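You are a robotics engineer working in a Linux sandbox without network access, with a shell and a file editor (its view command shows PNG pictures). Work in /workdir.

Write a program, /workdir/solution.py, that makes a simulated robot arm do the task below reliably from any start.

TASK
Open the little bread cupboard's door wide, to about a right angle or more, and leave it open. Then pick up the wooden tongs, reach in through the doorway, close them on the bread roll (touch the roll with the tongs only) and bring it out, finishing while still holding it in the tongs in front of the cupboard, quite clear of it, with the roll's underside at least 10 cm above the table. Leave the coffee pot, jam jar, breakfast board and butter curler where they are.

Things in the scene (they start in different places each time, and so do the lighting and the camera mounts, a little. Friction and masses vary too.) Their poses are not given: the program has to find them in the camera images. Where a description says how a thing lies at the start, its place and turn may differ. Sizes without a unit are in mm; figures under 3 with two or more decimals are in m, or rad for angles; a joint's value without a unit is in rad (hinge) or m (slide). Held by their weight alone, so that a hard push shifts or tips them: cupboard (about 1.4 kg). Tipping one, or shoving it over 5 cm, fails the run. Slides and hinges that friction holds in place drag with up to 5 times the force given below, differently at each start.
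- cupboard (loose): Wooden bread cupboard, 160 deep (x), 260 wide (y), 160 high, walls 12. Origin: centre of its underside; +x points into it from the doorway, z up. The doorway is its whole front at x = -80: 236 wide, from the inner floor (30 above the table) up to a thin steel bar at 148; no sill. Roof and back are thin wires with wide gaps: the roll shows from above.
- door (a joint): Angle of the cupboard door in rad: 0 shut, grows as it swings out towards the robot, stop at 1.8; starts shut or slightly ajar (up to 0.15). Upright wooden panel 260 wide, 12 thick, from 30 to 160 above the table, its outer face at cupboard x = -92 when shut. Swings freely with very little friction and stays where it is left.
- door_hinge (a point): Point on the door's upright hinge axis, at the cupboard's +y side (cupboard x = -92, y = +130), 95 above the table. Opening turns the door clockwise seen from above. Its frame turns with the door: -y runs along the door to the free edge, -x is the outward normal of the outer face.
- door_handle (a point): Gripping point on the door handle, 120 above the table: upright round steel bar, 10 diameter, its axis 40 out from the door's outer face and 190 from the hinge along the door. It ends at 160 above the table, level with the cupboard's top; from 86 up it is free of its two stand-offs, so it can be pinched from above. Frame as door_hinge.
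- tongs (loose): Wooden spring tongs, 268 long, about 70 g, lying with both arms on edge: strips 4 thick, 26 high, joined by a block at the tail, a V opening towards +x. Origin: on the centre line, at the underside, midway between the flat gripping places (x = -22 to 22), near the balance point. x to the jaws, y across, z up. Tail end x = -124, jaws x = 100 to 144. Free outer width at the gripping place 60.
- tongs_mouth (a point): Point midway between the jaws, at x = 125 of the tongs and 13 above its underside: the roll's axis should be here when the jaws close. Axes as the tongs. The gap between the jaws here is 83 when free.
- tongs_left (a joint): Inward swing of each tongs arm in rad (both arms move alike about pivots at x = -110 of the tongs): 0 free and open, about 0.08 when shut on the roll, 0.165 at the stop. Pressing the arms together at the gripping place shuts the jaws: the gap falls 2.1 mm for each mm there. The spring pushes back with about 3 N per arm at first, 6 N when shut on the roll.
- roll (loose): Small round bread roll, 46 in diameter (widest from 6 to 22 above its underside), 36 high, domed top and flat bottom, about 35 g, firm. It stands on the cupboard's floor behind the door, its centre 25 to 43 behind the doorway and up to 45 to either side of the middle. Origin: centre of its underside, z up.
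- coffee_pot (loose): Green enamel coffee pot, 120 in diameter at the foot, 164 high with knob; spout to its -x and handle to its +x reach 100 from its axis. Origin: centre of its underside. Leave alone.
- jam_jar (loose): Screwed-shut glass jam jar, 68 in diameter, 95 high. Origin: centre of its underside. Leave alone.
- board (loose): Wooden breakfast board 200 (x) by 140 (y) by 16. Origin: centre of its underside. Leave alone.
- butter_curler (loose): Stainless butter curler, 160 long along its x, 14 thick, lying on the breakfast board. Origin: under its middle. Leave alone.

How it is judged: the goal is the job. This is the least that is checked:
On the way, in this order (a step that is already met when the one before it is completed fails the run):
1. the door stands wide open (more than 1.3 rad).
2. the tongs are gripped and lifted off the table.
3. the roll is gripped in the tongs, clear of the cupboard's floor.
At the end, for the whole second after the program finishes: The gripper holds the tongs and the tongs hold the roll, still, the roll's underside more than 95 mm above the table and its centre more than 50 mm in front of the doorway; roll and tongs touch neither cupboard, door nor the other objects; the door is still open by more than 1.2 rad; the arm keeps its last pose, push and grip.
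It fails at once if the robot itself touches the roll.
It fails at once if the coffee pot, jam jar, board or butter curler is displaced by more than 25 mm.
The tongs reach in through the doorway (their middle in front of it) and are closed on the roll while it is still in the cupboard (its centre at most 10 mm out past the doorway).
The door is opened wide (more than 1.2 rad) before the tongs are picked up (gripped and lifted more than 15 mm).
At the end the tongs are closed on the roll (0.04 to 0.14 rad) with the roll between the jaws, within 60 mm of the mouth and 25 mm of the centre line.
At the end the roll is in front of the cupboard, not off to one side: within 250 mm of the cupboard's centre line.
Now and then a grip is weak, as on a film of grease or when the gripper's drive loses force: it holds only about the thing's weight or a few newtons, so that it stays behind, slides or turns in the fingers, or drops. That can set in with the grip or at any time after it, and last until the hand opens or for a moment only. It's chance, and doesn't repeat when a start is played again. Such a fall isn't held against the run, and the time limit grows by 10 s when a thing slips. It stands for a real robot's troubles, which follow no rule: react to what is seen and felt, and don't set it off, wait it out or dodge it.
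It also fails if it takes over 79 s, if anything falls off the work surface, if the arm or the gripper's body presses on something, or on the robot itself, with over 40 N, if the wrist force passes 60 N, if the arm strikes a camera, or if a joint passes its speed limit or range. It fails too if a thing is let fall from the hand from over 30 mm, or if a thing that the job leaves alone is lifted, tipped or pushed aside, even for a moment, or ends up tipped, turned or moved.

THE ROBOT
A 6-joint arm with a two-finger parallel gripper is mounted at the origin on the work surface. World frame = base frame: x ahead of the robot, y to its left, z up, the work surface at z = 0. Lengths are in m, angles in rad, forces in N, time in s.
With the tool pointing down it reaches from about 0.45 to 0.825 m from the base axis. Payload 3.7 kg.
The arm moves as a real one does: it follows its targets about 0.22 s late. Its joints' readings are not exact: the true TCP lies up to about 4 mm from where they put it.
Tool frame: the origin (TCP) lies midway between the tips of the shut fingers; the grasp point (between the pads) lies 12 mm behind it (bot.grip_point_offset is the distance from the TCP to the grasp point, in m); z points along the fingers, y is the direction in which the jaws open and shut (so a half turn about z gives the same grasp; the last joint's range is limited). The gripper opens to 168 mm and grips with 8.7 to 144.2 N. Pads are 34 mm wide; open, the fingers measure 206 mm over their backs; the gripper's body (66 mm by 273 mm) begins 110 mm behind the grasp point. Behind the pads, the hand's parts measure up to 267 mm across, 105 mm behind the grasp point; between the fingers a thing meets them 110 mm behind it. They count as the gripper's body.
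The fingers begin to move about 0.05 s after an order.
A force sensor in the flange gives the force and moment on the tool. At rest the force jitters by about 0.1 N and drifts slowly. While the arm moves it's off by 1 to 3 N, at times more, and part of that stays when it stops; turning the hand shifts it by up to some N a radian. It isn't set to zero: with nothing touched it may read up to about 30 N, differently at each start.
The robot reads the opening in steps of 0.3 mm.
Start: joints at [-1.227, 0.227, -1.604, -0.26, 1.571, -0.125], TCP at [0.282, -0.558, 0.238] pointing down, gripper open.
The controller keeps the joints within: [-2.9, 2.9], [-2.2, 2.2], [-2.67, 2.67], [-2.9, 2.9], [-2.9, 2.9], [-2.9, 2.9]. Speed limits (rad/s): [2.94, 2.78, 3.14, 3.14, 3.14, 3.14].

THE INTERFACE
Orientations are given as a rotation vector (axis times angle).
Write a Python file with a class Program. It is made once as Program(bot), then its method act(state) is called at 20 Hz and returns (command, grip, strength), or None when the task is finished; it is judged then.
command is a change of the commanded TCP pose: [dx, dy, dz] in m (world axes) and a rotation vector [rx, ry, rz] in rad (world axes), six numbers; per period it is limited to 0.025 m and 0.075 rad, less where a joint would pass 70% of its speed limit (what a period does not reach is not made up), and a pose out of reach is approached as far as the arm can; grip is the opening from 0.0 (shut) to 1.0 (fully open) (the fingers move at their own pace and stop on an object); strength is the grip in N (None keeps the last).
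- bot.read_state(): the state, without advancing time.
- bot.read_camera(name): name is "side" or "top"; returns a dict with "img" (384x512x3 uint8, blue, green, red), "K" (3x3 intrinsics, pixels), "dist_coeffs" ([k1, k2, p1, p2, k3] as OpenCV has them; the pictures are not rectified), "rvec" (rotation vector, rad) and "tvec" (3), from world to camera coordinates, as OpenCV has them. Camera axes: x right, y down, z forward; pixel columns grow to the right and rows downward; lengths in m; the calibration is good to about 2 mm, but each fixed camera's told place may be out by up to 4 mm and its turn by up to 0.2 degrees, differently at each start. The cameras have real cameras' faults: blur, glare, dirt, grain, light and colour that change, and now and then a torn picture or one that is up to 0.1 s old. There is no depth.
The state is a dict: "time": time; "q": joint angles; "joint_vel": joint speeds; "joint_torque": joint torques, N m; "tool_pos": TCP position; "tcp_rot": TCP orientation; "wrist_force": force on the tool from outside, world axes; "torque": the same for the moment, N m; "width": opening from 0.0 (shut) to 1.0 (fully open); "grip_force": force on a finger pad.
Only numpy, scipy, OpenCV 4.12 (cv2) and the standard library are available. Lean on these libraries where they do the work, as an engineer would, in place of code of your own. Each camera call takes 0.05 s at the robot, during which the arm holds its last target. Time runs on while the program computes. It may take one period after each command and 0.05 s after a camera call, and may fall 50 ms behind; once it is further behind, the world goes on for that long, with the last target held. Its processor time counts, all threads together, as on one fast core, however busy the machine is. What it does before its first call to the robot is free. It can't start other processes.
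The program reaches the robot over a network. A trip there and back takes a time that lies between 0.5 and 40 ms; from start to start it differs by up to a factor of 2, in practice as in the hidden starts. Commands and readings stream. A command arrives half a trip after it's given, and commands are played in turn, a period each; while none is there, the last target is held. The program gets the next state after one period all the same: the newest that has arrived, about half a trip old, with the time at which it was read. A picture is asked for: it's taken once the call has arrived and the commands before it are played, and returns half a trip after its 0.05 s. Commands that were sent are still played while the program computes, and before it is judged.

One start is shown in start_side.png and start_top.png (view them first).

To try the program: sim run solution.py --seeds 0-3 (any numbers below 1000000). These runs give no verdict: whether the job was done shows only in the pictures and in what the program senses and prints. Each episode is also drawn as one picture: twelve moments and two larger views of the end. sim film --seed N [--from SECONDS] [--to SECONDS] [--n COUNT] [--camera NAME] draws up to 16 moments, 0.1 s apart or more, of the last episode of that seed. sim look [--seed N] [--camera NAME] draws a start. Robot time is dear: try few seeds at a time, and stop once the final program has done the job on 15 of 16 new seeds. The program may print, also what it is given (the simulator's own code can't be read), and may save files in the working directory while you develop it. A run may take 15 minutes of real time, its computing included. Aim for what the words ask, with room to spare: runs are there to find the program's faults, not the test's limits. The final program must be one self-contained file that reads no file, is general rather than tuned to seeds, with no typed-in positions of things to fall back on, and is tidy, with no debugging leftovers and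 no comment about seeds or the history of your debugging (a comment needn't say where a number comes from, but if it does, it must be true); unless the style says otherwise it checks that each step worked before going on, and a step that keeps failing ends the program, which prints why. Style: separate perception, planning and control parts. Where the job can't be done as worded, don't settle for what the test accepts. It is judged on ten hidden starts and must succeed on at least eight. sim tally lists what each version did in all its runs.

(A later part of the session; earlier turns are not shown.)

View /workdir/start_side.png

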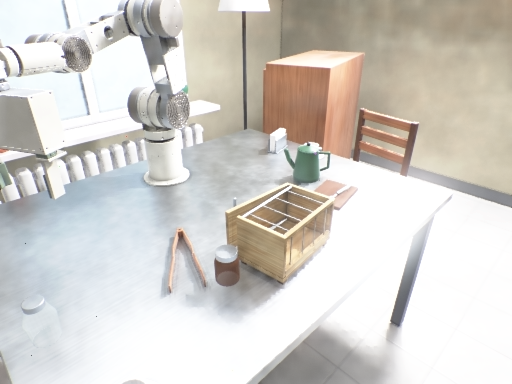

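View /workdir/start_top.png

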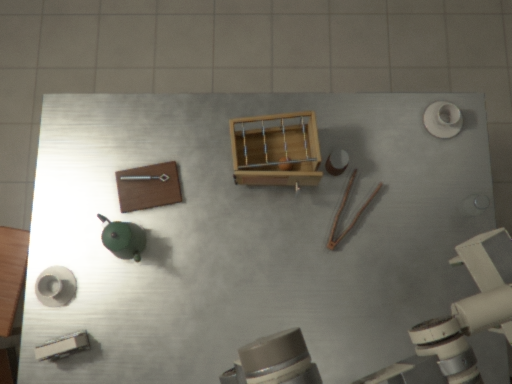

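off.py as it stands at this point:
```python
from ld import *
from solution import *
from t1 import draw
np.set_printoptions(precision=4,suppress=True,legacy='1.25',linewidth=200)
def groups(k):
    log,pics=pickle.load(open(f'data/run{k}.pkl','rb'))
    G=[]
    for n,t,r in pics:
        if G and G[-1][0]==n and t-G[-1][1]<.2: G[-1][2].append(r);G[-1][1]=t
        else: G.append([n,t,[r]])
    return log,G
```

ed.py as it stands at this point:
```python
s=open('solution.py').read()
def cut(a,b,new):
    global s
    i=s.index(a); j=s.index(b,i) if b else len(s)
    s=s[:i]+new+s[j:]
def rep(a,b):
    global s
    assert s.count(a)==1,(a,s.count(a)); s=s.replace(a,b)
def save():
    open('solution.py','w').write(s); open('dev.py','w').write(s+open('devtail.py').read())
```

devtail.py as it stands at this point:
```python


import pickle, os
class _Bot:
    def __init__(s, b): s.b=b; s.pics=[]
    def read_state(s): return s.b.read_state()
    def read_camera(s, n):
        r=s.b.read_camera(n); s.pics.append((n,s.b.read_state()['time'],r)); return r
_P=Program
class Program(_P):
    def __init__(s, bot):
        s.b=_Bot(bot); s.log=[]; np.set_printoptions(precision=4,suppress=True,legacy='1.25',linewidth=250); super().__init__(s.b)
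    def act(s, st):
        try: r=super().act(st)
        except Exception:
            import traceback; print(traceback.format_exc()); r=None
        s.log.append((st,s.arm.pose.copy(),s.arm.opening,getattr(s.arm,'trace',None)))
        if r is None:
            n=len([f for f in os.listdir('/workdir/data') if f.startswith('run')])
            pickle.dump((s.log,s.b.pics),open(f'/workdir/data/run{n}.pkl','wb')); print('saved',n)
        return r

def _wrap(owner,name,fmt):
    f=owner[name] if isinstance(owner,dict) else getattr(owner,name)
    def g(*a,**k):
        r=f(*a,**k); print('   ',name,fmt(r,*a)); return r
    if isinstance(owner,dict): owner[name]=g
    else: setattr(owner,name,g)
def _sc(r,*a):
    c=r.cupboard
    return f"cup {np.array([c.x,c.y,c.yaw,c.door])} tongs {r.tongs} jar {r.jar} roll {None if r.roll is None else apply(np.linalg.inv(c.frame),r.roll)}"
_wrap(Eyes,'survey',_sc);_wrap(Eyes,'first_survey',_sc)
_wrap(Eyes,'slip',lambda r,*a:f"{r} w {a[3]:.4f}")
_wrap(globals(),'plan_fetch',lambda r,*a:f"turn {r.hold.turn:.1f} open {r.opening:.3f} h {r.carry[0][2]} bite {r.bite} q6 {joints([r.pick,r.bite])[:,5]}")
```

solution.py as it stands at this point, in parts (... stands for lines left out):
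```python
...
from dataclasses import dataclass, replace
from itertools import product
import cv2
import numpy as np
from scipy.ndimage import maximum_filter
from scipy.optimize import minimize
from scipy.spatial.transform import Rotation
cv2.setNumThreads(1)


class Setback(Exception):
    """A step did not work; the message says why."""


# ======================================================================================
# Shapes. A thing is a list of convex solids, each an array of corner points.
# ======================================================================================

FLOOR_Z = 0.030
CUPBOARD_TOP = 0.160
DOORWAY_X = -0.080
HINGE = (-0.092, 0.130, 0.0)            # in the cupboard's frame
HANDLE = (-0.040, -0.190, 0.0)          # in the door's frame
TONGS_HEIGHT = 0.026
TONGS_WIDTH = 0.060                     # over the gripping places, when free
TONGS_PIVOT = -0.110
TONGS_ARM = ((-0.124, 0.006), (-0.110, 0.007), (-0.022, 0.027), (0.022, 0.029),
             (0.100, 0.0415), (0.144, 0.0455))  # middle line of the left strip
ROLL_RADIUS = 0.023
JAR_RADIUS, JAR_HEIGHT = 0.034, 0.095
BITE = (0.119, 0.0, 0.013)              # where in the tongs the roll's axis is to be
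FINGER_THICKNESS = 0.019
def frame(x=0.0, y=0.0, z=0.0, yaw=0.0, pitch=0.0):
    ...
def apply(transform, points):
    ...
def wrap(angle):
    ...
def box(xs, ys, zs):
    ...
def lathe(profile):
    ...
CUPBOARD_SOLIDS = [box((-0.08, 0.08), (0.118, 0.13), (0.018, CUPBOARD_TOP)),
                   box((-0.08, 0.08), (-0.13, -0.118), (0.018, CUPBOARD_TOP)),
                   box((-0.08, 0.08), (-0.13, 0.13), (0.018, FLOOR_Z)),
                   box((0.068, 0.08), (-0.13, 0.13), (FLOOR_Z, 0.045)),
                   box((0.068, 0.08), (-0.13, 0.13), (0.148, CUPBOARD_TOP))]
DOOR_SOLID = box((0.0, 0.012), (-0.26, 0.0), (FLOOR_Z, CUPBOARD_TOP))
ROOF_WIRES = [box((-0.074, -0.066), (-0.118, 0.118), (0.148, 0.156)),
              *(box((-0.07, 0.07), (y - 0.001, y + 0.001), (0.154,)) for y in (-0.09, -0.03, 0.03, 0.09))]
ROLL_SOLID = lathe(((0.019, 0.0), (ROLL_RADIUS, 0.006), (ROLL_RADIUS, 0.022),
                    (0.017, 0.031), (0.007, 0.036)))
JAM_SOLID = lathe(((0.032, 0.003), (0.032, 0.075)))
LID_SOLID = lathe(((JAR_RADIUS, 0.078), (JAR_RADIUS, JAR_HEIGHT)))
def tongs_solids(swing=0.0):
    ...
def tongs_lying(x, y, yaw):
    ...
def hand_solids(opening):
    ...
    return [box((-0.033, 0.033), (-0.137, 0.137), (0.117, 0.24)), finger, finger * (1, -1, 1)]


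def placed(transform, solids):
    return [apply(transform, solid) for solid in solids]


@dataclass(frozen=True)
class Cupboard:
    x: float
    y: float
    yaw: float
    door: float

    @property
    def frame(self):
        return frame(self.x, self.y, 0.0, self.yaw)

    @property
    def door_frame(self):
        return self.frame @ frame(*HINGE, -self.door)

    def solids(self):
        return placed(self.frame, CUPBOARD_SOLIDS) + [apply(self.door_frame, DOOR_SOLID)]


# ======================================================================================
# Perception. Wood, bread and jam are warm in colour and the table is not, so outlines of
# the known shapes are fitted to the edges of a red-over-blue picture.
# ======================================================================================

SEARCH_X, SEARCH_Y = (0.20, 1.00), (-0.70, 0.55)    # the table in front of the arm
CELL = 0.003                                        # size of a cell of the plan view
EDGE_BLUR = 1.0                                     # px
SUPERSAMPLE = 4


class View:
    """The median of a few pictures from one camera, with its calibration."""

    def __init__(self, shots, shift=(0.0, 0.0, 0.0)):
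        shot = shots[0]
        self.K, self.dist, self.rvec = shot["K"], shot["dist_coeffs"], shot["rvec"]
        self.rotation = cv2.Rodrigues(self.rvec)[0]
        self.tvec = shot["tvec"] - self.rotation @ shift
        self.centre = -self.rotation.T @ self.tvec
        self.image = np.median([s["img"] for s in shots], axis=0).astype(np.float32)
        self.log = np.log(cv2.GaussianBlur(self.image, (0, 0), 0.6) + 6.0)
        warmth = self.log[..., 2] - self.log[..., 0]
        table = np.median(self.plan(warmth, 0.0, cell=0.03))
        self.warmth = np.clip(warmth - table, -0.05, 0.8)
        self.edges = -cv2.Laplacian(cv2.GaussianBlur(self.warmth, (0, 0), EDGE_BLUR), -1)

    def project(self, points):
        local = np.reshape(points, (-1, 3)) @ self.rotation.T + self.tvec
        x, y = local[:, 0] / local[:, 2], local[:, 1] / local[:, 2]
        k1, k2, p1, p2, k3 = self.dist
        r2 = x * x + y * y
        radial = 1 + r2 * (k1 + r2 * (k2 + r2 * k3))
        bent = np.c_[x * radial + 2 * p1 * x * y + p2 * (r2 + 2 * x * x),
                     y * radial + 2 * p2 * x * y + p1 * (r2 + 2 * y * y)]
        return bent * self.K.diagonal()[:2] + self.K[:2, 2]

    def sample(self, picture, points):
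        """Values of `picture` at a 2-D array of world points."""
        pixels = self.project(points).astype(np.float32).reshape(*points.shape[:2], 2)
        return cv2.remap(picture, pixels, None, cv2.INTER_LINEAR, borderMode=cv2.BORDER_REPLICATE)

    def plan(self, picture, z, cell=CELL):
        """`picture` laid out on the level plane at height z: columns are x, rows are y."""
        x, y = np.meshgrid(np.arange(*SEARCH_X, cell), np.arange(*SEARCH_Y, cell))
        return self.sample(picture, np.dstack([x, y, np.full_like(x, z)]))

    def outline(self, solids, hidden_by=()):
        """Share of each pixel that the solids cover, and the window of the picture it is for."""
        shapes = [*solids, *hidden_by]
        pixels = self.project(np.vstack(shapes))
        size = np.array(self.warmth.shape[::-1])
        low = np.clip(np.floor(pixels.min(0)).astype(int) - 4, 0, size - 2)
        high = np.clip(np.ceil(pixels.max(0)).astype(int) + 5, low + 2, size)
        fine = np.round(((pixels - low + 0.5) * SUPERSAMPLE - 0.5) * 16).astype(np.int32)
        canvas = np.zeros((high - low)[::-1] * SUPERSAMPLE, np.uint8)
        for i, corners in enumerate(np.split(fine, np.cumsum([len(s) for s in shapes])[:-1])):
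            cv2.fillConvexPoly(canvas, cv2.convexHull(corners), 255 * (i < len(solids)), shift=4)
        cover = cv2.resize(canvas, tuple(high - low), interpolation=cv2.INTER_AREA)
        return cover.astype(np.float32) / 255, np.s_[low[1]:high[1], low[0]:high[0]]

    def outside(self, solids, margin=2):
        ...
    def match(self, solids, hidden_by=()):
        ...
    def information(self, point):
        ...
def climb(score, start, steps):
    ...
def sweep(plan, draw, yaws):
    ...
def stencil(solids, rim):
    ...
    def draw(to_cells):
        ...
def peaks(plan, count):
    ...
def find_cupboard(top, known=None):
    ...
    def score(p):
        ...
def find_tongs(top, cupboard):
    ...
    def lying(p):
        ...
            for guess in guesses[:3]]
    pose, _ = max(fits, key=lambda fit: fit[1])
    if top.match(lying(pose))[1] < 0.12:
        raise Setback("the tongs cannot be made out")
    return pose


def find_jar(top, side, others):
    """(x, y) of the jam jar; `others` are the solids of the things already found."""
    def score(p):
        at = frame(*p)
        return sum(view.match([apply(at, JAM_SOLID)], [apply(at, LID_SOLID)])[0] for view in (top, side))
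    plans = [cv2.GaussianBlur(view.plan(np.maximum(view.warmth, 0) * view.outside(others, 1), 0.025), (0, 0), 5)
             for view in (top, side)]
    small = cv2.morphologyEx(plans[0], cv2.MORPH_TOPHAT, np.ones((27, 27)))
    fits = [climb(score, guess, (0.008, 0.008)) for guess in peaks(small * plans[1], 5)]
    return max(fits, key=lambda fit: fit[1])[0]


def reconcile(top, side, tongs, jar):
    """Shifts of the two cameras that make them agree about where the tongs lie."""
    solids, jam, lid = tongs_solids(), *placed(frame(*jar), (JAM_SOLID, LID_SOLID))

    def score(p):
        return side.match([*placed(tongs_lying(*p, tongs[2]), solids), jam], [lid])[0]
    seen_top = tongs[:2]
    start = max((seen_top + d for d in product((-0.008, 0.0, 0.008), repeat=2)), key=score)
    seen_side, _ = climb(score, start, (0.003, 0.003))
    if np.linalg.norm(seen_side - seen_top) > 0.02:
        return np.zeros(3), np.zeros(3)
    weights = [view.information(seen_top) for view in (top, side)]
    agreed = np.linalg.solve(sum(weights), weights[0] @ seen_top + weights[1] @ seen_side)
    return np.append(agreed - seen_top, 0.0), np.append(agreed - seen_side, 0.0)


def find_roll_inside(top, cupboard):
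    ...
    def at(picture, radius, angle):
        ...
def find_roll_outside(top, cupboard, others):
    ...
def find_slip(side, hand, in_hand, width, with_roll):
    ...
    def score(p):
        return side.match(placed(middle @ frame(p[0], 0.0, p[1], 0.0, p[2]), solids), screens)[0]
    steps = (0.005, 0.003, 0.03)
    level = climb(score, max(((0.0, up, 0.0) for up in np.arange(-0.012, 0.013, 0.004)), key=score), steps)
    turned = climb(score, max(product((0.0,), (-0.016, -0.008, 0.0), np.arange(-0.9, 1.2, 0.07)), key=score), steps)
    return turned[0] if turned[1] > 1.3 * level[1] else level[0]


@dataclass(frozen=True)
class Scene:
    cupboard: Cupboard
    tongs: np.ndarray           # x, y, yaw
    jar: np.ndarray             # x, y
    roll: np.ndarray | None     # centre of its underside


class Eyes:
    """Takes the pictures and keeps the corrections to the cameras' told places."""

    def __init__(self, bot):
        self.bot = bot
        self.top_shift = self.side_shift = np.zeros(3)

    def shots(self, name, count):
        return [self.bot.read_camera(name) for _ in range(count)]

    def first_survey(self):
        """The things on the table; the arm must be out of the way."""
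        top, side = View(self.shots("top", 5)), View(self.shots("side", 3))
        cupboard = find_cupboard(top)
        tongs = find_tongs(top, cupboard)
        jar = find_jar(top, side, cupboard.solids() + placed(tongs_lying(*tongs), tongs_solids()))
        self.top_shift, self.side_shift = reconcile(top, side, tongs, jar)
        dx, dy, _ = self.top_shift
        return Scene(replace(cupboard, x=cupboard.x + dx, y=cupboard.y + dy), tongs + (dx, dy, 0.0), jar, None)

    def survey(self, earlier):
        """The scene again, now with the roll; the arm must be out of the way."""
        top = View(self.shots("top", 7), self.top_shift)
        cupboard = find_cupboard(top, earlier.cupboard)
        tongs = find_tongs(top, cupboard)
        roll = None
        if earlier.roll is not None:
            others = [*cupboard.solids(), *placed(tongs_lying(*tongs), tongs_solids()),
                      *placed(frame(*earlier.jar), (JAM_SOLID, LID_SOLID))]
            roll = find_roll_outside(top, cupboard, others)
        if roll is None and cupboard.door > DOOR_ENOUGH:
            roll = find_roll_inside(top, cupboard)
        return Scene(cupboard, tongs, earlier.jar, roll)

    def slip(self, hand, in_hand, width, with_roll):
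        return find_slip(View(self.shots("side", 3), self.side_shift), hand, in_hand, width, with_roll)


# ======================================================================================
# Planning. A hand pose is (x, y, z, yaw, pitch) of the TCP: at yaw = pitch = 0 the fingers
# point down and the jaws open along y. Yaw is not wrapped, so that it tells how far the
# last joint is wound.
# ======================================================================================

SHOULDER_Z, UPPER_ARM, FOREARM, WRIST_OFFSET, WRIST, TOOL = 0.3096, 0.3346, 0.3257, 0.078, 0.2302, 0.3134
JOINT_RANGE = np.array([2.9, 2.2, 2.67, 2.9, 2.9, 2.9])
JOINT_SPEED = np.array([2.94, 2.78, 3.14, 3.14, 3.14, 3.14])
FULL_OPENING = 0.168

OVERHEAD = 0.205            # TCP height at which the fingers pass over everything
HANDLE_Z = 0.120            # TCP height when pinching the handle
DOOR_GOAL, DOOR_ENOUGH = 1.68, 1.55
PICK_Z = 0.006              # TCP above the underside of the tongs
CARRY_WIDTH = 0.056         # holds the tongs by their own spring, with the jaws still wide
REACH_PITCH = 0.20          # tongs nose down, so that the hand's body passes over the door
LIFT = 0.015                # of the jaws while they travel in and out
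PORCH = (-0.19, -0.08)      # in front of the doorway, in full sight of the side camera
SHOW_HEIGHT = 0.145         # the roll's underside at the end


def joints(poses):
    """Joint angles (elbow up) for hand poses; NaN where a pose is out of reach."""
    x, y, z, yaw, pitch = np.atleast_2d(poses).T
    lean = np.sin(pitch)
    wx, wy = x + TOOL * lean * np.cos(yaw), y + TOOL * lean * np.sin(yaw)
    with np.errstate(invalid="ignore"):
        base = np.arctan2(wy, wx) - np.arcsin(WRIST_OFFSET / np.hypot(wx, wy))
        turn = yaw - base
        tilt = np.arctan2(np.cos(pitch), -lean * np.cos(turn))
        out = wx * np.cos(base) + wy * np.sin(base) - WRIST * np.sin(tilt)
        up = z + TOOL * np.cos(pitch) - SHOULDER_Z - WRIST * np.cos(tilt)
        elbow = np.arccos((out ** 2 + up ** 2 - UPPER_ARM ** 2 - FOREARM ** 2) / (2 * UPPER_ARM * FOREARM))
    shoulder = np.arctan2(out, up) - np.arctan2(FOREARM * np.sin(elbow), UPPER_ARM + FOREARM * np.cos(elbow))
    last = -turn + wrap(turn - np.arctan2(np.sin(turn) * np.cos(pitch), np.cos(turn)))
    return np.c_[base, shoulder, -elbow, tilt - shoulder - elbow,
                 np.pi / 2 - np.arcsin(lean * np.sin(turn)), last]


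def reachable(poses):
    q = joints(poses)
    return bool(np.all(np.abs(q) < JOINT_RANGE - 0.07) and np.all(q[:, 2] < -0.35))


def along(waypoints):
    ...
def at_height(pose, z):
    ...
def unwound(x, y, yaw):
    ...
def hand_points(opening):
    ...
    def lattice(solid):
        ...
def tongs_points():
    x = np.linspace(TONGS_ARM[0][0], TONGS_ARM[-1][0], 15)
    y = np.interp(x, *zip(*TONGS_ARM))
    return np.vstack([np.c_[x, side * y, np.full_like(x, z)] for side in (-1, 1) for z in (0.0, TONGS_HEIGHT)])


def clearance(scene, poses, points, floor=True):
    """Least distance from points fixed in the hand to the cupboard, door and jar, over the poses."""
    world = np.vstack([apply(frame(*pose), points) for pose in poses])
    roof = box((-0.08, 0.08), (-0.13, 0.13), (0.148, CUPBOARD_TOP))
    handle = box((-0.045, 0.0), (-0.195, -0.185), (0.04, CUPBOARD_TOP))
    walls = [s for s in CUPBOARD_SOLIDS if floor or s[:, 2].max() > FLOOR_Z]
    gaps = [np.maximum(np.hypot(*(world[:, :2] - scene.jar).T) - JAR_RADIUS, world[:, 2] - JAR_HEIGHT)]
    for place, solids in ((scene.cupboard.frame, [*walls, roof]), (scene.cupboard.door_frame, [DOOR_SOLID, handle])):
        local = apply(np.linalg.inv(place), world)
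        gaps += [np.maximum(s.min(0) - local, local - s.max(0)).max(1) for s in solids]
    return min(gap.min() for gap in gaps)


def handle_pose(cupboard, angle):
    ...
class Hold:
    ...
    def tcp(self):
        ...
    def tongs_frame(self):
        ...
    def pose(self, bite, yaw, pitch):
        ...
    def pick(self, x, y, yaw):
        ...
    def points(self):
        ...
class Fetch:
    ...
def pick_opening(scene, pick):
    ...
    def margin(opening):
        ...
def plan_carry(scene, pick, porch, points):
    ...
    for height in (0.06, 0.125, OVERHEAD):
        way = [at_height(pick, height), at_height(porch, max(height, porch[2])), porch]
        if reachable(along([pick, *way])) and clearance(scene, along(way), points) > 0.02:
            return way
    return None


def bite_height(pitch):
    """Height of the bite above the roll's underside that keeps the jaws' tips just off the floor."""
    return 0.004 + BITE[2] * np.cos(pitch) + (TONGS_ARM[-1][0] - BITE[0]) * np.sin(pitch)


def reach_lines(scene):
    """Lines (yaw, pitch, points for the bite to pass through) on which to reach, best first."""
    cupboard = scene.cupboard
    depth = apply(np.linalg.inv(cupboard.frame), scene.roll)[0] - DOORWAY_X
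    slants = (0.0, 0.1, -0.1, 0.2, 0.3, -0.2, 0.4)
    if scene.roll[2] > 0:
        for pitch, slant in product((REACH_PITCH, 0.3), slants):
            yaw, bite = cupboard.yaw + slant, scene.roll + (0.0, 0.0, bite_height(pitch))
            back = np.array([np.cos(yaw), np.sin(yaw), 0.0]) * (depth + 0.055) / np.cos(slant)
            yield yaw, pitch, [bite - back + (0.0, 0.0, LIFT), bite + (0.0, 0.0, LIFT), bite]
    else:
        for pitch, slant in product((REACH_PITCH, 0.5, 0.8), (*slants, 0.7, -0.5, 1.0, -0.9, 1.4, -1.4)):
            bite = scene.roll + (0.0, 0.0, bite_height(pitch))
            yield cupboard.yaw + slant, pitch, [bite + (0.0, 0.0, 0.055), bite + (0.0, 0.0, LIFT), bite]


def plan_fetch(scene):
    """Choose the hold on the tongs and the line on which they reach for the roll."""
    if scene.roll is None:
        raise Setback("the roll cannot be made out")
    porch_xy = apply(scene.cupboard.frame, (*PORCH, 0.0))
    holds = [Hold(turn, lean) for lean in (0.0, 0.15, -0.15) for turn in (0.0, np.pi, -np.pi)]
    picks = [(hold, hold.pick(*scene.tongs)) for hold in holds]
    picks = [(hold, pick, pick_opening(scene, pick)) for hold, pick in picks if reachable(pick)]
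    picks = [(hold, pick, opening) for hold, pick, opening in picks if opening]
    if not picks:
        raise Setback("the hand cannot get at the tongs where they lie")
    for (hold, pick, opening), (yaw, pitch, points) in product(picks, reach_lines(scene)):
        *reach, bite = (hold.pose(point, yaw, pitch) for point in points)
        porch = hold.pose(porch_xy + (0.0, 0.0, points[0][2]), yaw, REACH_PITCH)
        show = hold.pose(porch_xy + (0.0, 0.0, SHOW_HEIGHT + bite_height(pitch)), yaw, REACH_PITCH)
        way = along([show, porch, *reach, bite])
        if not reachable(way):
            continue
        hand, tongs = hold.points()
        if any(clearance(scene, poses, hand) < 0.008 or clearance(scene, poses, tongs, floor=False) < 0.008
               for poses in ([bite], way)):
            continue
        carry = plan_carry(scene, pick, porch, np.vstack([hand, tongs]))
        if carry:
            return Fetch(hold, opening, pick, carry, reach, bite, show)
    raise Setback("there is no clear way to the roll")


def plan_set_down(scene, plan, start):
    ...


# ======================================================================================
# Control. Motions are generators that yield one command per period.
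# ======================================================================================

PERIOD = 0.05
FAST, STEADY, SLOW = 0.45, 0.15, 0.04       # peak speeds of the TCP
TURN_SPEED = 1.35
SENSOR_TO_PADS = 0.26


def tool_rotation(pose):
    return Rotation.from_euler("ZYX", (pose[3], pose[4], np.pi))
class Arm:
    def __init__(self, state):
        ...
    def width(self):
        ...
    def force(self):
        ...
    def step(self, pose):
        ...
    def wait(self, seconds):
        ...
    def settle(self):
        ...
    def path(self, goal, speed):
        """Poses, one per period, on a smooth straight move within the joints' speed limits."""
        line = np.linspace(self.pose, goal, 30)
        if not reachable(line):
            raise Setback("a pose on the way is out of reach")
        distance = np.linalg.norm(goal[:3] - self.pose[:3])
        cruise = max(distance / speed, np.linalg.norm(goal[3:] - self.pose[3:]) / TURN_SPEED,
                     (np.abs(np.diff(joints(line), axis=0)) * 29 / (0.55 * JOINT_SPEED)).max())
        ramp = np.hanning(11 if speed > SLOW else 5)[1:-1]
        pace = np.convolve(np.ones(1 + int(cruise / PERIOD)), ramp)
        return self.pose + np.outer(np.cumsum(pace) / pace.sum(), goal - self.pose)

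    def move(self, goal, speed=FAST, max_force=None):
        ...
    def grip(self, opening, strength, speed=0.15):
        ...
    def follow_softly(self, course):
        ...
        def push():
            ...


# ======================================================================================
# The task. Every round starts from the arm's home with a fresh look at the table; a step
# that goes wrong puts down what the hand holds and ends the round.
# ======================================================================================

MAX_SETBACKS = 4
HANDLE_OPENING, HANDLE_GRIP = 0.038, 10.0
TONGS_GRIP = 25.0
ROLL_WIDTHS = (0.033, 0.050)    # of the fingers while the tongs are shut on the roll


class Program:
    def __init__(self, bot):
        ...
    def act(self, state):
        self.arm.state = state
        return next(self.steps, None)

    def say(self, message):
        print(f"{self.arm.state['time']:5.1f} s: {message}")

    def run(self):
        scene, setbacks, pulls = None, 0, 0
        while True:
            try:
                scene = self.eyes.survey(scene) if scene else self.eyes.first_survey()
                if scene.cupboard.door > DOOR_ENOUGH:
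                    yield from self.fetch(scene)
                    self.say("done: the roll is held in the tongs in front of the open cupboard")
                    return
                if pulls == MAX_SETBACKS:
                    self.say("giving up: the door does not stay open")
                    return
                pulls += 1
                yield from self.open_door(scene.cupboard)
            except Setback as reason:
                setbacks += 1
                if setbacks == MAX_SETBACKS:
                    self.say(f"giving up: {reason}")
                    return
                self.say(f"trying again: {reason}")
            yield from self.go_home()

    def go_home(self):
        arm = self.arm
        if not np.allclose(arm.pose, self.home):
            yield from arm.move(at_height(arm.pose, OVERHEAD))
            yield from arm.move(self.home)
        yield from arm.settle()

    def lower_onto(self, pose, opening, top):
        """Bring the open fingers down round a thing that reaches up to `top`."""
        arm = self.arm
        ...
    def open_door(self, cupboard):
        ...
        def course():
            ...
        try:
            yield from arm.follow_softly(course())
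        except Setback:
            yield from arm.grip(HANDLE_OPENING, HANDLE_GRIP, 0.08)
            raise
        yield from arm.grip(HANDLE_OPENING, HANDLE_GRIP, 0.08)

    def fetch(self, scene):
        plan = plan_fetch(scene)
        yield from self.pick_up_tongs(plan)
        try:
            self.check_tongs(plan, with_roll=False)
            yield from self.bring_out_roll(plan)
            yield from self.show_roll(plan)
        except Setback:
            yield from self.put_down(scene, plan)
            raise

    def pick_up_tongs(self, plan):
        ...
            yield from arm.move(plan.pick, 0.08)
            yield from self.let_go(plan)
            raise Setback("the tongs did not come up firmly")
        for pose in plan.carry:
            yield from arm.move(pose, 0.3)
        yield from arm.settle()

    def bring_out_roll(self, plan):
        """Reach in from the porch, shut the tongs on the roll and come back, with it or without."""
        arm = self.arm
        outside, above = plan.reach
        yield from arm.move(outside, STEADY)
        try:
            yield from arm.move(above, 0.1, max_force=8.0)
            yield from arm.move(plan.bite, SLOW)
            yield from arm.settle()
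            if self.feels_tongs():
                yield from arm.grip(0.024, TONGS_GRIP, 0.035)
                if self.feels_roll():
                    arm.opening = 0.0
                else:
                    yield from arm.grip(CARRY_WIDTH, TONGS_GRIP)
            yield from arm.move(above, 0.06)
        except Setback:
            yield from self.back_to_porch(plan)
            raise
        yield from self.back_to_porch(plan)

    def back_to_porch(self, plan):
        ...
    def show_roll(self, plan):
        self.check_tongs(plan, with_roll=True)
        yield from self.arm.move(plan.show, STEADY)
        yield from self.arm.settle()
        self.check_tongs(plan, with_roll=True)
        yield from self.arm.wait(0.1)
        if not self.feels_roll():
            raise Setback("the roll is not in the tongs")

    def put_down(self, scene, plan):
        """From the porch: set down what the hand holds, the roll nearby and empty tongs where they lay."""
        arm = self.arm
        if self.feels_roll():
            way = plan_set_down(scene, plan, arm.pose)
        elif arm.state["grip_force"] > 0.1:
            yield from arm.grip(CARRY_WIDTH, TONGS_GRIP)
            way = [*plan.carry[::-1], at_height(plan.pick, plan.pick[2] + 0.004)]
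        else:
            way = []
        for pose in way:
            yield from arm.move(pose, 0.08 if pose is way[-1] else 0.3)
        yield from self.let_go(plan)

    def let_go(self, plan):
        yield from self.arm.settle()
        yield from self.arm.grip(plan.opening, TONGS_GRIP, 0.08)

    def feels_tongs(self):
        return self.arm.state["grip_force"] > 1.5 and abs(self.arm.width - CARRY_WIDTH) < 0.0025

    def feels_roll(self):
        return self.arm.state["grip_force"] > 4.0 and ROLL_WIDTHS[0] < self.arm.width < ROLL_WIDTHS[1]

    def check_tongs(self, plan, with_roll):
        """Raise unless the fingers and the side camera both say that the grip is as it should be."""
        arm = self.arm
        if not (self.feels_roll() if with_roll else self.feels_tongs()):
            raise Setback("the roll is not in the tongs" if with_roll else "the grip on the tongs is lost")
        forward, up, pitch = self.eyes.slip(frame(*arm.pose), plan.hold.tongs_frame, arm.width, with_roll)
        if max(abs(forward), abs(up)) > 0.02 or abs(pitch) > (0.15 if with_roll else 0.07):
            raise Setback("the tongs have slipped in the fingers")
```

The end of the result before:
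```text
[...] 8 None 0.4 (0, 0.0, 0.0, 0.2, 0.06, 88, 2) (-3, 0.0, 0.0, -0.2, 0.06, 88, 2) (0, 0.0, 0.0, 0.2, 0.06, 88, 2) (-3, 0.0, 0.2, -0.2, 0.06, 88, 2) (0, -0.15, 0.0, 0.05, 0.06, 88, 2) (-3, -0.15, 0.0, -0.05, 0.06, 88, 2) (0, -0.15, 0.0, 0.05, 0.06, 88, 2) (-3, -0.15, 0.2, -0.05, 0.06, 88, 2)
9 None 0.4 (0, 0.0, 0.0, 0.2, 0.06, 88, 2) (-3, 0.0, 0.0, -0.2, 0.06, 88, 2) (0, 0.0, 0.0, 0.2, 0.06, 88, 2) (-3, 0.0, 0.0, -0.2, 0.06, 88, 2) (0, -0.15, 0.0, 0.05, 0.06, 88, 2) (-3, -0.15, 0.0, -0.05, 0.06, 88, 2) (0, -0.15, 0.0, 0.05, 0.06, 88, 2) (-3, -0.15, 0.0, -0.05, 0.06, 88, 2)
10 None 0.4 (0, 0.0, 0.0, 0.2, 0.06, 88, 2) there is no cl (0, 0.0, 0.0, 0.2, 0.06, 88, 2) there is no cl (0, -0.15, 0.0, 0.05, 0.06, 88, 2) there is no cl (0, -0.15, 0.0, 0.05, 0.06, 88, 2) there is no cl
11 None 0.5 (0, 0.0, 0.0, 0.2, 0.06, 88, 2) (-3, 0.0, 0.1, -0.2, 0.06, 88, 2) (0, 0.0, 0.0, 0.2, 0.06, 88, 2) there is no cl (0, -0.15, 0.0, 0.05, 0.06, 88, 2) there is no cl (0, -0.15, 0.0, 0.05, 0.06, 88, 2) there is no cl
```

```bash
cd /workdir; python3 - <<'E'
from off import *
for i,rx,ry,flip in ((4,-.06,0,0),(0,-.06,-.06,1),(5,-.06,.06,1)):
    d=load(i);top,side=View(d['top']),View(d['side']);c=find_cupboard(top);t=find_tongs(top,c);ts=placed(tongs_lying(*t),tongs_solids());j=find_jar(top,side,c.solids()+ts)
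    c=replace(c,door=1.6)
    if flip: t[2]=np.arctan2(t[1],t[0])-.13+np.pi
    sc=Scene(c,t,j,apply(c.frame,[rx,ry,.03]));print(sc)
    hold=Hold(-np.pi*flip,0.);pick=hold.pick(*t)
    for yaw,pitch,points in list(reach_lines(sc))[:7]:
        *reach, bite = (hold.pose(point, yaw, pitch) for point in points)
        porch = hold.pose(apply(c.frame,(*PORCH,0)) + (0.0, 0.0, points[0][2]), yaw, REACH_PITCH)
        way=along([porch,*reach,bite]);h,tg=hold.points()
        print(round(yaw-c.yaw,1),np.abs(joints(way)).max(0),np.array([clearance(sc,way,h),clearance(sc,way,tg,False),clearance(sc,[porch],np.vstack([h,tg]))]),plan_carry(sc,pick,porch,np.vstack([h,tg])) is None)
E
```

```text
Scene(cupboard=Cupboard(x=0.7235872669902744, y=-0.0320149478501844, yaw=-0.1468130302635726, door=1.6), tongs=array([ 0.5769, -0.3303,  1.3165]), jar=array([ 0.7126, -0.2862]), roll=array([ 0.6642, -0.0232,  0.03  ]))
0.0 [0.3241 0.3718 2.2883 0.4975 1.5695 0.1738] [0.0166 0.0496 0.0655] True
0.1 [0.3357 0.3713 2.2895 0.5071 1.5479 0.2834] [0.0166 0.0467 0.0724] True
-0.1 [0.3123 0.3745 2.2863 0.4924 1.5941 0.1151] [0.0166 0.0525 0.0551] True
0.2 [0.3469 0.373  2.29   0.5213 1.5265 0.3929] [0.0166 0.042  0.0744] True
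0.3 [0.3575 0.377  2.2895 0.5397 1.5057 0.5021] [0.0166 0.0389 0.0707] False
-0.2 [0.3004 0.3795 2.2836 0.4935 1.6185 0.2375] [0.0166 0.0538 0.0447] True
0.4 [0.3675 0.3832 2.2881 0.562  1.4857 0.6112] [0.0166 0.0356 0.0673] False
Scene(cupboard=Cupboard(x=0.7106141717154277, y=-0.05434951767280689, yaw=-0.1744094303045785, door=1.6), tongs=array([ 0.4537, -0.3292,  2.3839]), jar=array([ 0.6494, -0.2823]), roll=array([ 0.6411, -0.103 ,  0.03  ]))
0.0 [0.3655 0.3332 2.3216 0.4975 1.5479 3.0286] [0.0382 0.0125 0.0655] True
0.1 [0.3773 0.335  2.3229 0.5075 1.5265 2.9213] [0.033  0.0099 0.0724] True
-0.1 [0.3534 0.3338 2.3196 0.4924 1.5696 3.1359] [0.0284 0.01   0.0551] True
0.2 [0.3887 0.339  2.3234 0.5222 1.5057 2.814 ] [0.0276 0.0069 0.0744] False
0.3 [0.3995 0.3454 2.3231 0.5415 1.4856 2.7069] [0.0194 0.0032 0.0707] False
-0.2 [0.3412 0.3366 2.317  0.4928 1.5944 3.2582] [0.0166 0.008  0.0447] True
0.4 [0.4096 0.354  2.3218 0.5649 1.4666 2.5998] [0.0174 0.0002 0.0673] False
Scene(cupboard=Cupboard(x=0.7320053487183888, y=0.01975074728780697, yaw=-0.07624693026787342, door=1.6), tongs=array([ 0.4819, -0.3349,  2.4042]), jar=array([0.5333, 0.3898]), roll=array([0.6768, 0.0841, 0.03  ]))
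0.0 [0.248  0.417  2.2645 0.4975 1.5917 3.2452] [0.0124 0.0122 0.0655] True
0.1 [0.2594 0.4145 2.2657 0.5068 1.5676 3.1259] [0.0166 0.01   0.0724] True
-0.1 [0.2364 0.4217 2.2625 0.4927 1.6159 3.3664] [-0.0047  0.0079  0.0551] True
0.2 [0.2704 0.4142 2.266  0.5205 1.546  3.0191] [0.0166 0.008  0.0744] False
0.3 [0.2809 0.4161 2.2655 0.5383 1.5248 2.9123] [0.0166 0.0065 0.0707] False
-0.2 [0.2247 0.4284 2.2598 0.4937 1.6394 3.4876] [-0.0059 -0.0059  0.0447] True
0.4 [0.2907 0.4202 2.2639 0.56   1.5041 2.8056] [0.0166 0.0055 0.0673] False
```

```bash
cd /workdir; python3 - <<'E'
from ed import *
cut('def find_jar','def reconcile','''def find_jar(top, side, others):
    """(x, y) of the jam jar, warm below and grey on top; `others` are the solids already found."""
    views = (top, side)
    loose = [np.maximum(view.warmth, 0) * view.outside(others, 1) for view in views]

    def score(p):
        jam, lid = placed(frame(*p), (JAM_SOLID, LID_SOLID))
        return sum(view.match([jam], [lid])[0] for view in views)

    def merit(p):
        lid = apply(frame(*p), [lathe([(0.02, JAR_HEIGHT)])])
        return score(p) - 5 * sum(view.sample(picture, lid).mean() for view, picture in zip(views, loose))
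    plans = [cv2.GaussianBlur(view.plan(picture, 0.025), (0, 0), 5) for view, picture in zip(views, loose)]
    small = cv2.morphologyEx(plans[0], cv2.MORPH_TOPHAT, np.ones((27, 27)))
    return max((climb(score, guess, (0.008, 0.008))[0] for guess in peaks(small * plans[1], 8)), key=merit)


''')
rep('''    y = np.interp(x, *zip(*TONGS_ARM))
''','''    y = np.interp(x, *zip(*TONGS_ARM)) - (TONGS_WIDTH - CARRY_WIDTH) / 2 * (1 - x / TONGS_PIVOT) + 0.002
''')
rep('roof = box((-0.08, 0.08)','roof = box((-0.075, 0.08)')
cut('@dataclass(frozen=True)\nclass Fetch','def bite_height','''@dataclass(frozen=True)
class Pick:
    hold: Hold
    pose: np.ndarray
    opening: float


@dataclass(frozen=True)
class Fetch:
    """The hand's way from picking up the tongs to showing the roll."""
    pick: Pick
    carry: list         # from above the pick to the porch
    reach: list         # from the porch to just above the roll's level
    bite: np.ndarray    # jaws astride the roll
    show: np.ndarray


def plan_picks(scene):
    """The ways to pick up the tongs, best first."""
    picks = []
    for lean, turn in product((0.0, -0.15, 0.15), (0.0, np.pi, -np.pi)):
        hold = Hold(turn, lean)
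        pose = hold.pick(*scene.tongs)
        if not reachable(pose):
            continue
        # The fingers share what room there is between the tongs and their neighbours.
        margin, opening = max((min((opening - TONGS_WIDTH) / 2, clearance(scene, [pose], hand_points(opening))),
                               opening) for opening in np.arange(0.068, 0.089, 0.002))
        if margin > 0.001:
            picks.append(Pick(hold, pose, opening))
    if not picks:
        raise Setback("the hand cannot get at the tongs where they lie")
    return picks


def plan_carry(scene, hold, start, end):
    """The lowest clear way for the held tongs between two poses, or None."""
    points = np.vstack(hold.points())
    away = np.append(start[:2] - (scene.cupboard.x, scene.cupboard.y), (0.0, 0.0, 0.0))
    away *= 0.08 / np.linalg.norm(away)
    for height in (0.06, 0.125, 0.225):
        up, over = (at_height(pose, max(height, pose[2])) for pose in (start, end))
        for way in ([up, over, end], [up, up + away, over + away / 2, end]):
            if reachable(along([start, *way])) and clearance(scene, along(way), points) > 0.02:
                return way
    return None


def plan_set_down(scene, hold, start, yaw, drop):
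    """A way to the nearest free place from which the tongs can be picked up again, or None."""
    points = np.vstack(hold.points())
    for shift in sorted(product(np.arange(-0.12, 0.13, 0.03), np.arange(-0.3, 0.13, 0.03)), key=np.linalg.norm):
        x, y = start[:2] + shift
        place = hold.pick(x, y, 0.0)
        place[2:4] = place[2] + drop, yaw
        if 0.44 < np.hypot(x, y) < 0.7 and reachable(place) and clearance(scene, [place], points) > 0.035:
            way = plan_carry(scene, hold, start, place)
            if way:
                return way
    return None


def plan_turn(scene, picks):
    """A pick and a way that turn the tongs on the table so that they point more away from the base."""
    x, y, yaw = scene.tongs
    turn = np.clip(wrap(np.arctan2(y, x) - yaw), -1.0, 1.0)
    for pick in picks if abs(turn) > 0.5 else ():
        way = plan_set_down(scene, pick.hold, pick.pose, pick.pose[3] + turn, 0.002)
        if way:
            return pick, way
    raise Setback("there is no clear way to the roll")


''')
rep('(0.0, 0.1, -0.1, 0.2, 0.3, -0.2, 0.4)','(0.0, 0.1, -0.1, 0.2, 0.3, -0.2)')
rep('(*slants, 0.7, -0.5,','(*slants, 0.5, 0.7, -0.5,')
cut('def plan_fetch','# ======================================================================================\n# Control','''def plan_fetch(scene, picks):
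    """Choose the pick and the line on which the tongs reach for the roll; None if there is none."""
    porch_xy = apply(scene.cupboard.frame, (*PORCH, 0.0))
    for pick, (yaw, pitch, points) in product(picks, reach_lines(scene)):
        hold = pick.hold
        *reach, bite = (hold.pose(point, yaw, pitch) for point in points)
        porch = hold.pose(porch_xy + (0.0, 0.0, points[0][2]), yaw, REACH_PITCH)
        show = hold.pose(porch_xy + (0.0, 0.0, SHOW_HEIGHT + bite_height(pitch)), yaw, REACH_PITCH)
        way = along([show, porch, *reach, bite])
        if not reachable(way):
            continue
        hand, tongs = hold.points()
        if any(clearance(scene, poses, hand) < 0.011 or clearance(scene, poses, tongs, floor=False) < 0.006
               for poses in ([bite], way)):
            continue
        carry = plan_carry(scene, hold, pick.pose, porch)
        if carry:
            return Fetch(pick, carry, reach, bite, show)
    return None


''')
rep('''        line = np.linspace(self.pose, goal, 30)
''','''        if np.allclose(goal, self.pose):
            return []
        line = np.linspace(self.pose, goal, 30)
''')
rep('''    return bool(np.all(np.abs(q) < JOINT_RANGE - 0.07) and np.all(q[:, 2] < -0.35))''','''    return bool(np.all(np.abs(q) < JOINT_RANGE - margin) and np.all(q[:, 2] < -0.25 - margin))''')
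rep('def reachable(poses):','def reachable(poses, margin=0.07):')
rep('if not reachable(line):','if not reachable(line, margin=0.02):')
rep('MAX_SETBACKS = 4','MAX_ROUNDS = 7')
cut('    def run(self):','    def go_home','''    def run(self):
        scene = None
        for _ in range(MAX_ROUNDS):
            try:
                yield from self.go_home()
                scene = self.eyes.survey(scene) if scene else self.eyes.first_survey()
                if scene.cupboard.door <= DOOR_ENOUGH:
                    reason = "the door is not wide open"
                    yield from self.open_door(scene.cupboard)
                    continue
                if scene.roll is None:
                    raise Setback("the roll cannot be made out")
                picks = plan_picks(scene)
                plan = plan_fetch(scene, picks)
                if plan is None:
                    reason = "the tongs point the wrong way"
                    yield from self.turn_tongs(*plan_turn(scene, picks))
                    continue
                yield from self.fetch(scene, plan)
                self.say("done: the roll is held in the tongs in front of the open cupboard")
                return
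            except Setback as setback:
                reason = setback
                self.say(f"setback: {reason}")
        self.say(f"giving up: {reason}")

''')
rep('''            yield from arm.move(self.home)
        yield from arm.settle()''','''            yield from arm.move(self.home)
            yield from arm.settle()''')
cut('    def fetch(self','    def bring_out_roll','''    def turn_tongs(self, pick, way):
        yield from self.pick_up_tongs(pick)
        yield from self.set_down(way, pick.opening)

    def fetch(self, scene, plan):
        yield from self.pick_up_tongs(plan.pick)
        for pose in plan.carry:
            yield from self.arm.move(pose, CARRY_SPEED)
        yield from self.arm.settle()
        try:
            self.check_grip(plan.pick.hold, with_roll=False)
            yield from self.bring_out_roll(plan)
            yield from self.show_roll(plan)
        except Setback:
            yield from self.give_back(scene, plan)
            raise

    def pick_up_tongs(self, pick):
        arm = self.arm
        yield from self.lower_onto(pick.pose, pick.opening, TONGS_HEIGHT)
        yield from arm.grip(CARRY_WIDTH, TONGS_GRIP, 0.05)
        yield from arm.move(at_height(pick.pose, pick.pose[2] + 0.024), 0.08)
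        yield from arm.wait(0.3)
        if not self.feels_tongs():
            yield from self.set_down([pick.pose], pick.opening)
            raise Setback("the tongs did not come up firmly")

''')
cut('    def put_down','    def feels_tongs','''    def give_back(self, scene, plan):
        """From the porch, set down what the hand holds: the roll nearby, empty tongs where they lay."""
        arm, pick = self.arm, plan.pick
        way = [*plan.carry[::-1], at_height(pick.pose, pick.pose[2] + 0.006)]
        if self.feels_roll():
            way = plan_set_down(scene, pick.hold, arm.pose, arm.pose[3], 0.009) or way
        elif arm.state["grip_force"] > 0.1:
            yield from arm.grip(CARRY_WIDTH, TONGS_GRIP)
        else:
            way = []
        yield from self.set_down(way, pick.opening)

    def set_down(self, way, opening):
        for pose in way:
            yield from self.arm.move(pose, 0.1 if pose is way[-1] else CARRY_SPEED)
        yield from self.arm.settle()
        yield from self.arm.grip(opening, TONGS_GRIP, 0.08)

''')
import ed
ed.s=ed.s.replace('self.check_tongs(plan, with','self.check_grip(plan.pick.hold, with').replace('def check_tongs(self, plan,','def check_grip(self, hold,').replace('frame(*arm.pose), plan.hold.tongs_frame','frame(*arm.pose), hold.tongs_frame')
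rep('FAST, STEADY, SLOW = 0.45, 0.15, 0.04       #','FAST, CARRY_SPEED, STEADY, SLOW = 0.45, 0.3, 0.15, 0.04     #')
t=open('devtail.py').read().replace('''f"turn {r.hold.turn:.1f} open {r.opening:.3f} h {r.carry[0][2]} bite {r.bite} q6 {joints([r.pick,r.bite])[:,5]}"''','''r and f"{r.pick.hold} open {r.pick.opening:.3f} h {r.carry[0][2]} n {len(r.carry)} bite {r.bite} q6 {joints([r.pick.pose,r.bite])[:,5]}"''')
open('devtail.py','w').write(t)
save()
E
cat > t4.py <<'E'
from off import *
import time
for i in range(12):
    d=load(i);top,side=View(d['top']),View(d['side']);c=find_cupboard(top);t=find_tongs(top,c);ts=placed(tongs_lying(*t),tongs_solids());j=find_jar(top,side,c.solids()+ts)
    c=replace(c,door=1.6);res=[];t0=time.time()
    for dy,rx,ry in product((0,None),(-.06,-.005),(-.06,.06)):
        tt=t.copy()
        if dy is None: tt[2]=np.arctan2(t[1],t[0])-.13+np.pi
        sc=Scene(c,tt,j,apply(c.frame,[rx,ry,.03]))
        try:
            pk=plan_picks(sc);p=plan_fetch(sc,pk)
            if p is None: res.append('turn%d'%len(plan_turn(sc,pk)[1])); continue
            h=p.pick.hold
            res.append((round(h.turn),h.lean,round(wrap(p.bite[3]-h.turn-c.yaw),1),p.carry[0][2],len(p.carry),round(p.pick.opening*1e3),len(plan_set_down(sc,h,p.carry[-1],p.carry[-1][3],.009) or [])))
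        except Setback as e: res.append(str(e)[:14])
    print(i,j.round(3),round(time.time()-t0,1),*[str(r).replace(' ','') for r in res])
E
python3 t4.py
```

```text
0 [ 0.649 -0.282] 0.4 (0,0.0,0.0,0.06,3,88,3) (0,0.0,0.0,0.06,3,88,3) (0,-0.15,0.0,0.06,3,88,3) (0,-0.15,0.0,0.06,3,88,3) (-3,0.0,0.2,0.06,3,88,3) turn3 turn3 turn3
1 [ 0.658 -0.274] 0.4 (0,0.0,0.0,0.06,3,88,3) (0,0.0,0.0,0.06,3,88,3) (0,0.0,0.0,0.06,3,88,3) (0,-0.15,0.0,0.06,3,88,3) (-3,0.0,0.0,0.06,3,88,3) (-3,0.0,0.1,0.06,3,88,3) (-3,0.0,0.0,0.06,3,88,3) (-3,-0.15,0.1,0.06,3,88,3)
2 [ 0.715 -0.207] 0.3 (0,0.0,0.0,0.06,3,88,3) (0,0.0,0.0,0.06,3,88,3) (0,0.0,0.0,0.06,3,88,3) (0,-0.15,0.0,0.06,3,88,3) (3,-0.15,-0.2,0.06,3,88,0) turn3 (3,-0.15,-0.2,0.06,3,88,0) turn3
3 [ 0.656 -0.283] 0.4 (0,0.0,0.0,0.06,3,88,3) (0,0.0,0.0,0.06,3,88,3) (0,-0.15,0.0,0.06,3,88,3) (0,-0.15,0.0,0.06,3,88,3) (-3,0.0,0.2,0.06,3,88,3) (-3,0.0,0.3,0.06,3,88,3) turn3 turn3
4 [ 0.713 -0.286] 0.4 (0,0.0,0.0,0.06,4,88,3) (0,0.0,0.0,0.06,4,88,3) (0,0.0,0.0,0.06,4,88,3) (0,-0.15,0.0,0.06,4,88,3) (-3,0.0,0.2,0.06,3,88,3) turn3 turn3 turn3
5 [0.825 0.053] 0.4 (0,0.0,0.0,0.06,3,88,3) (0,0.0,0.0,0.06,3,88,3) (0,-0.15,0.0,0.06,3,88,3) (0,-0.15,0.0,0.06,3,88,3) (-3,0.0,0.2,0.06,3,88,3) turn3 turn3 turn3
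6 [ 0.563 -0.4  ] 0.5 (0,0.0,0.0,0.06,3,88,3) (0,0.0,0.0,0.06,3,88,3) (0,-0.15,0.0,0.06,3,88,3) (0,-0.15,0.0,0.06,3,88,3) turn3 turn3 turn3 turn3
7 [ 0.677 -0.235] 0.4 (0,0.0,0.0,0.06,4,88,3) (0,0.0,0.0,0.06,4,88,3) (0,0.0,0.0,0.06,4,88,3) (0,-0.15,0.0,0.06,4,88,3) (-3,0.0,0.2,0.06,3,88,3) turn3 turn3 turn3
8 [ 0.67  -0.274] 0.4 (0,0.0,0.0,0.06,3,88,3) (0,0.0,0.0,0.06,3,88,3) (0,-0.15,0.0,0.06,3,88,3) (0,-0.15,0.0,0.06,3,88,3) (-3,0.0,0.0,0.06,3,88,3) (-3,0.0,0.2,0.06,3,88,3) (-3,-0.15,0.0,0.06,3,88,3) (-3,-0.15,0.2,0.06,3,88,3)
9 [ 0.584 -0.391] 0.4 (0,0.0,0.0,0.06,3,88,3) (0,0.0,0.0,0.06,3,88,3) (0,-0.15,0.0,0.06,3,88,3) (0,-0.15,0.0,0.06,3,88,3) (-3,0.0,0.0,0.06,3,88,3) (-3,0.0,0.0,0.06,3,88,3) (-3,-0.15,0.0,0.06,3,88,3) (-3,-0.15,0.0,0.06,3,88,3)
10 [ 0.804 -0.566] 0.4 (0,0.0,0.0,0.06,3,88,3) (0,0.0,0.0,0.06,3,88,3) (0,-0.15,0.0,0.06,3,88,3) (0,-0.15,0.0,0.06,3,88,3) turn3 turn3 turn3 turn3
11 [ 0.601 -0.392] 0.4 (0,0.0,0.0,0.06,3,88,3) (0,0.0,0.0,0.06,3,88,3) (0,-0.15,0.0,0.06,3,88,3) (0,-0.15,0.0,0.06,3,88,3) (-3,0.0,0.1,0.06,3,88,3) (-3,0.0,0.3,0.06,3,88,3) (-3,-0.15,0.1,0.06,3,88,3) turn3
```

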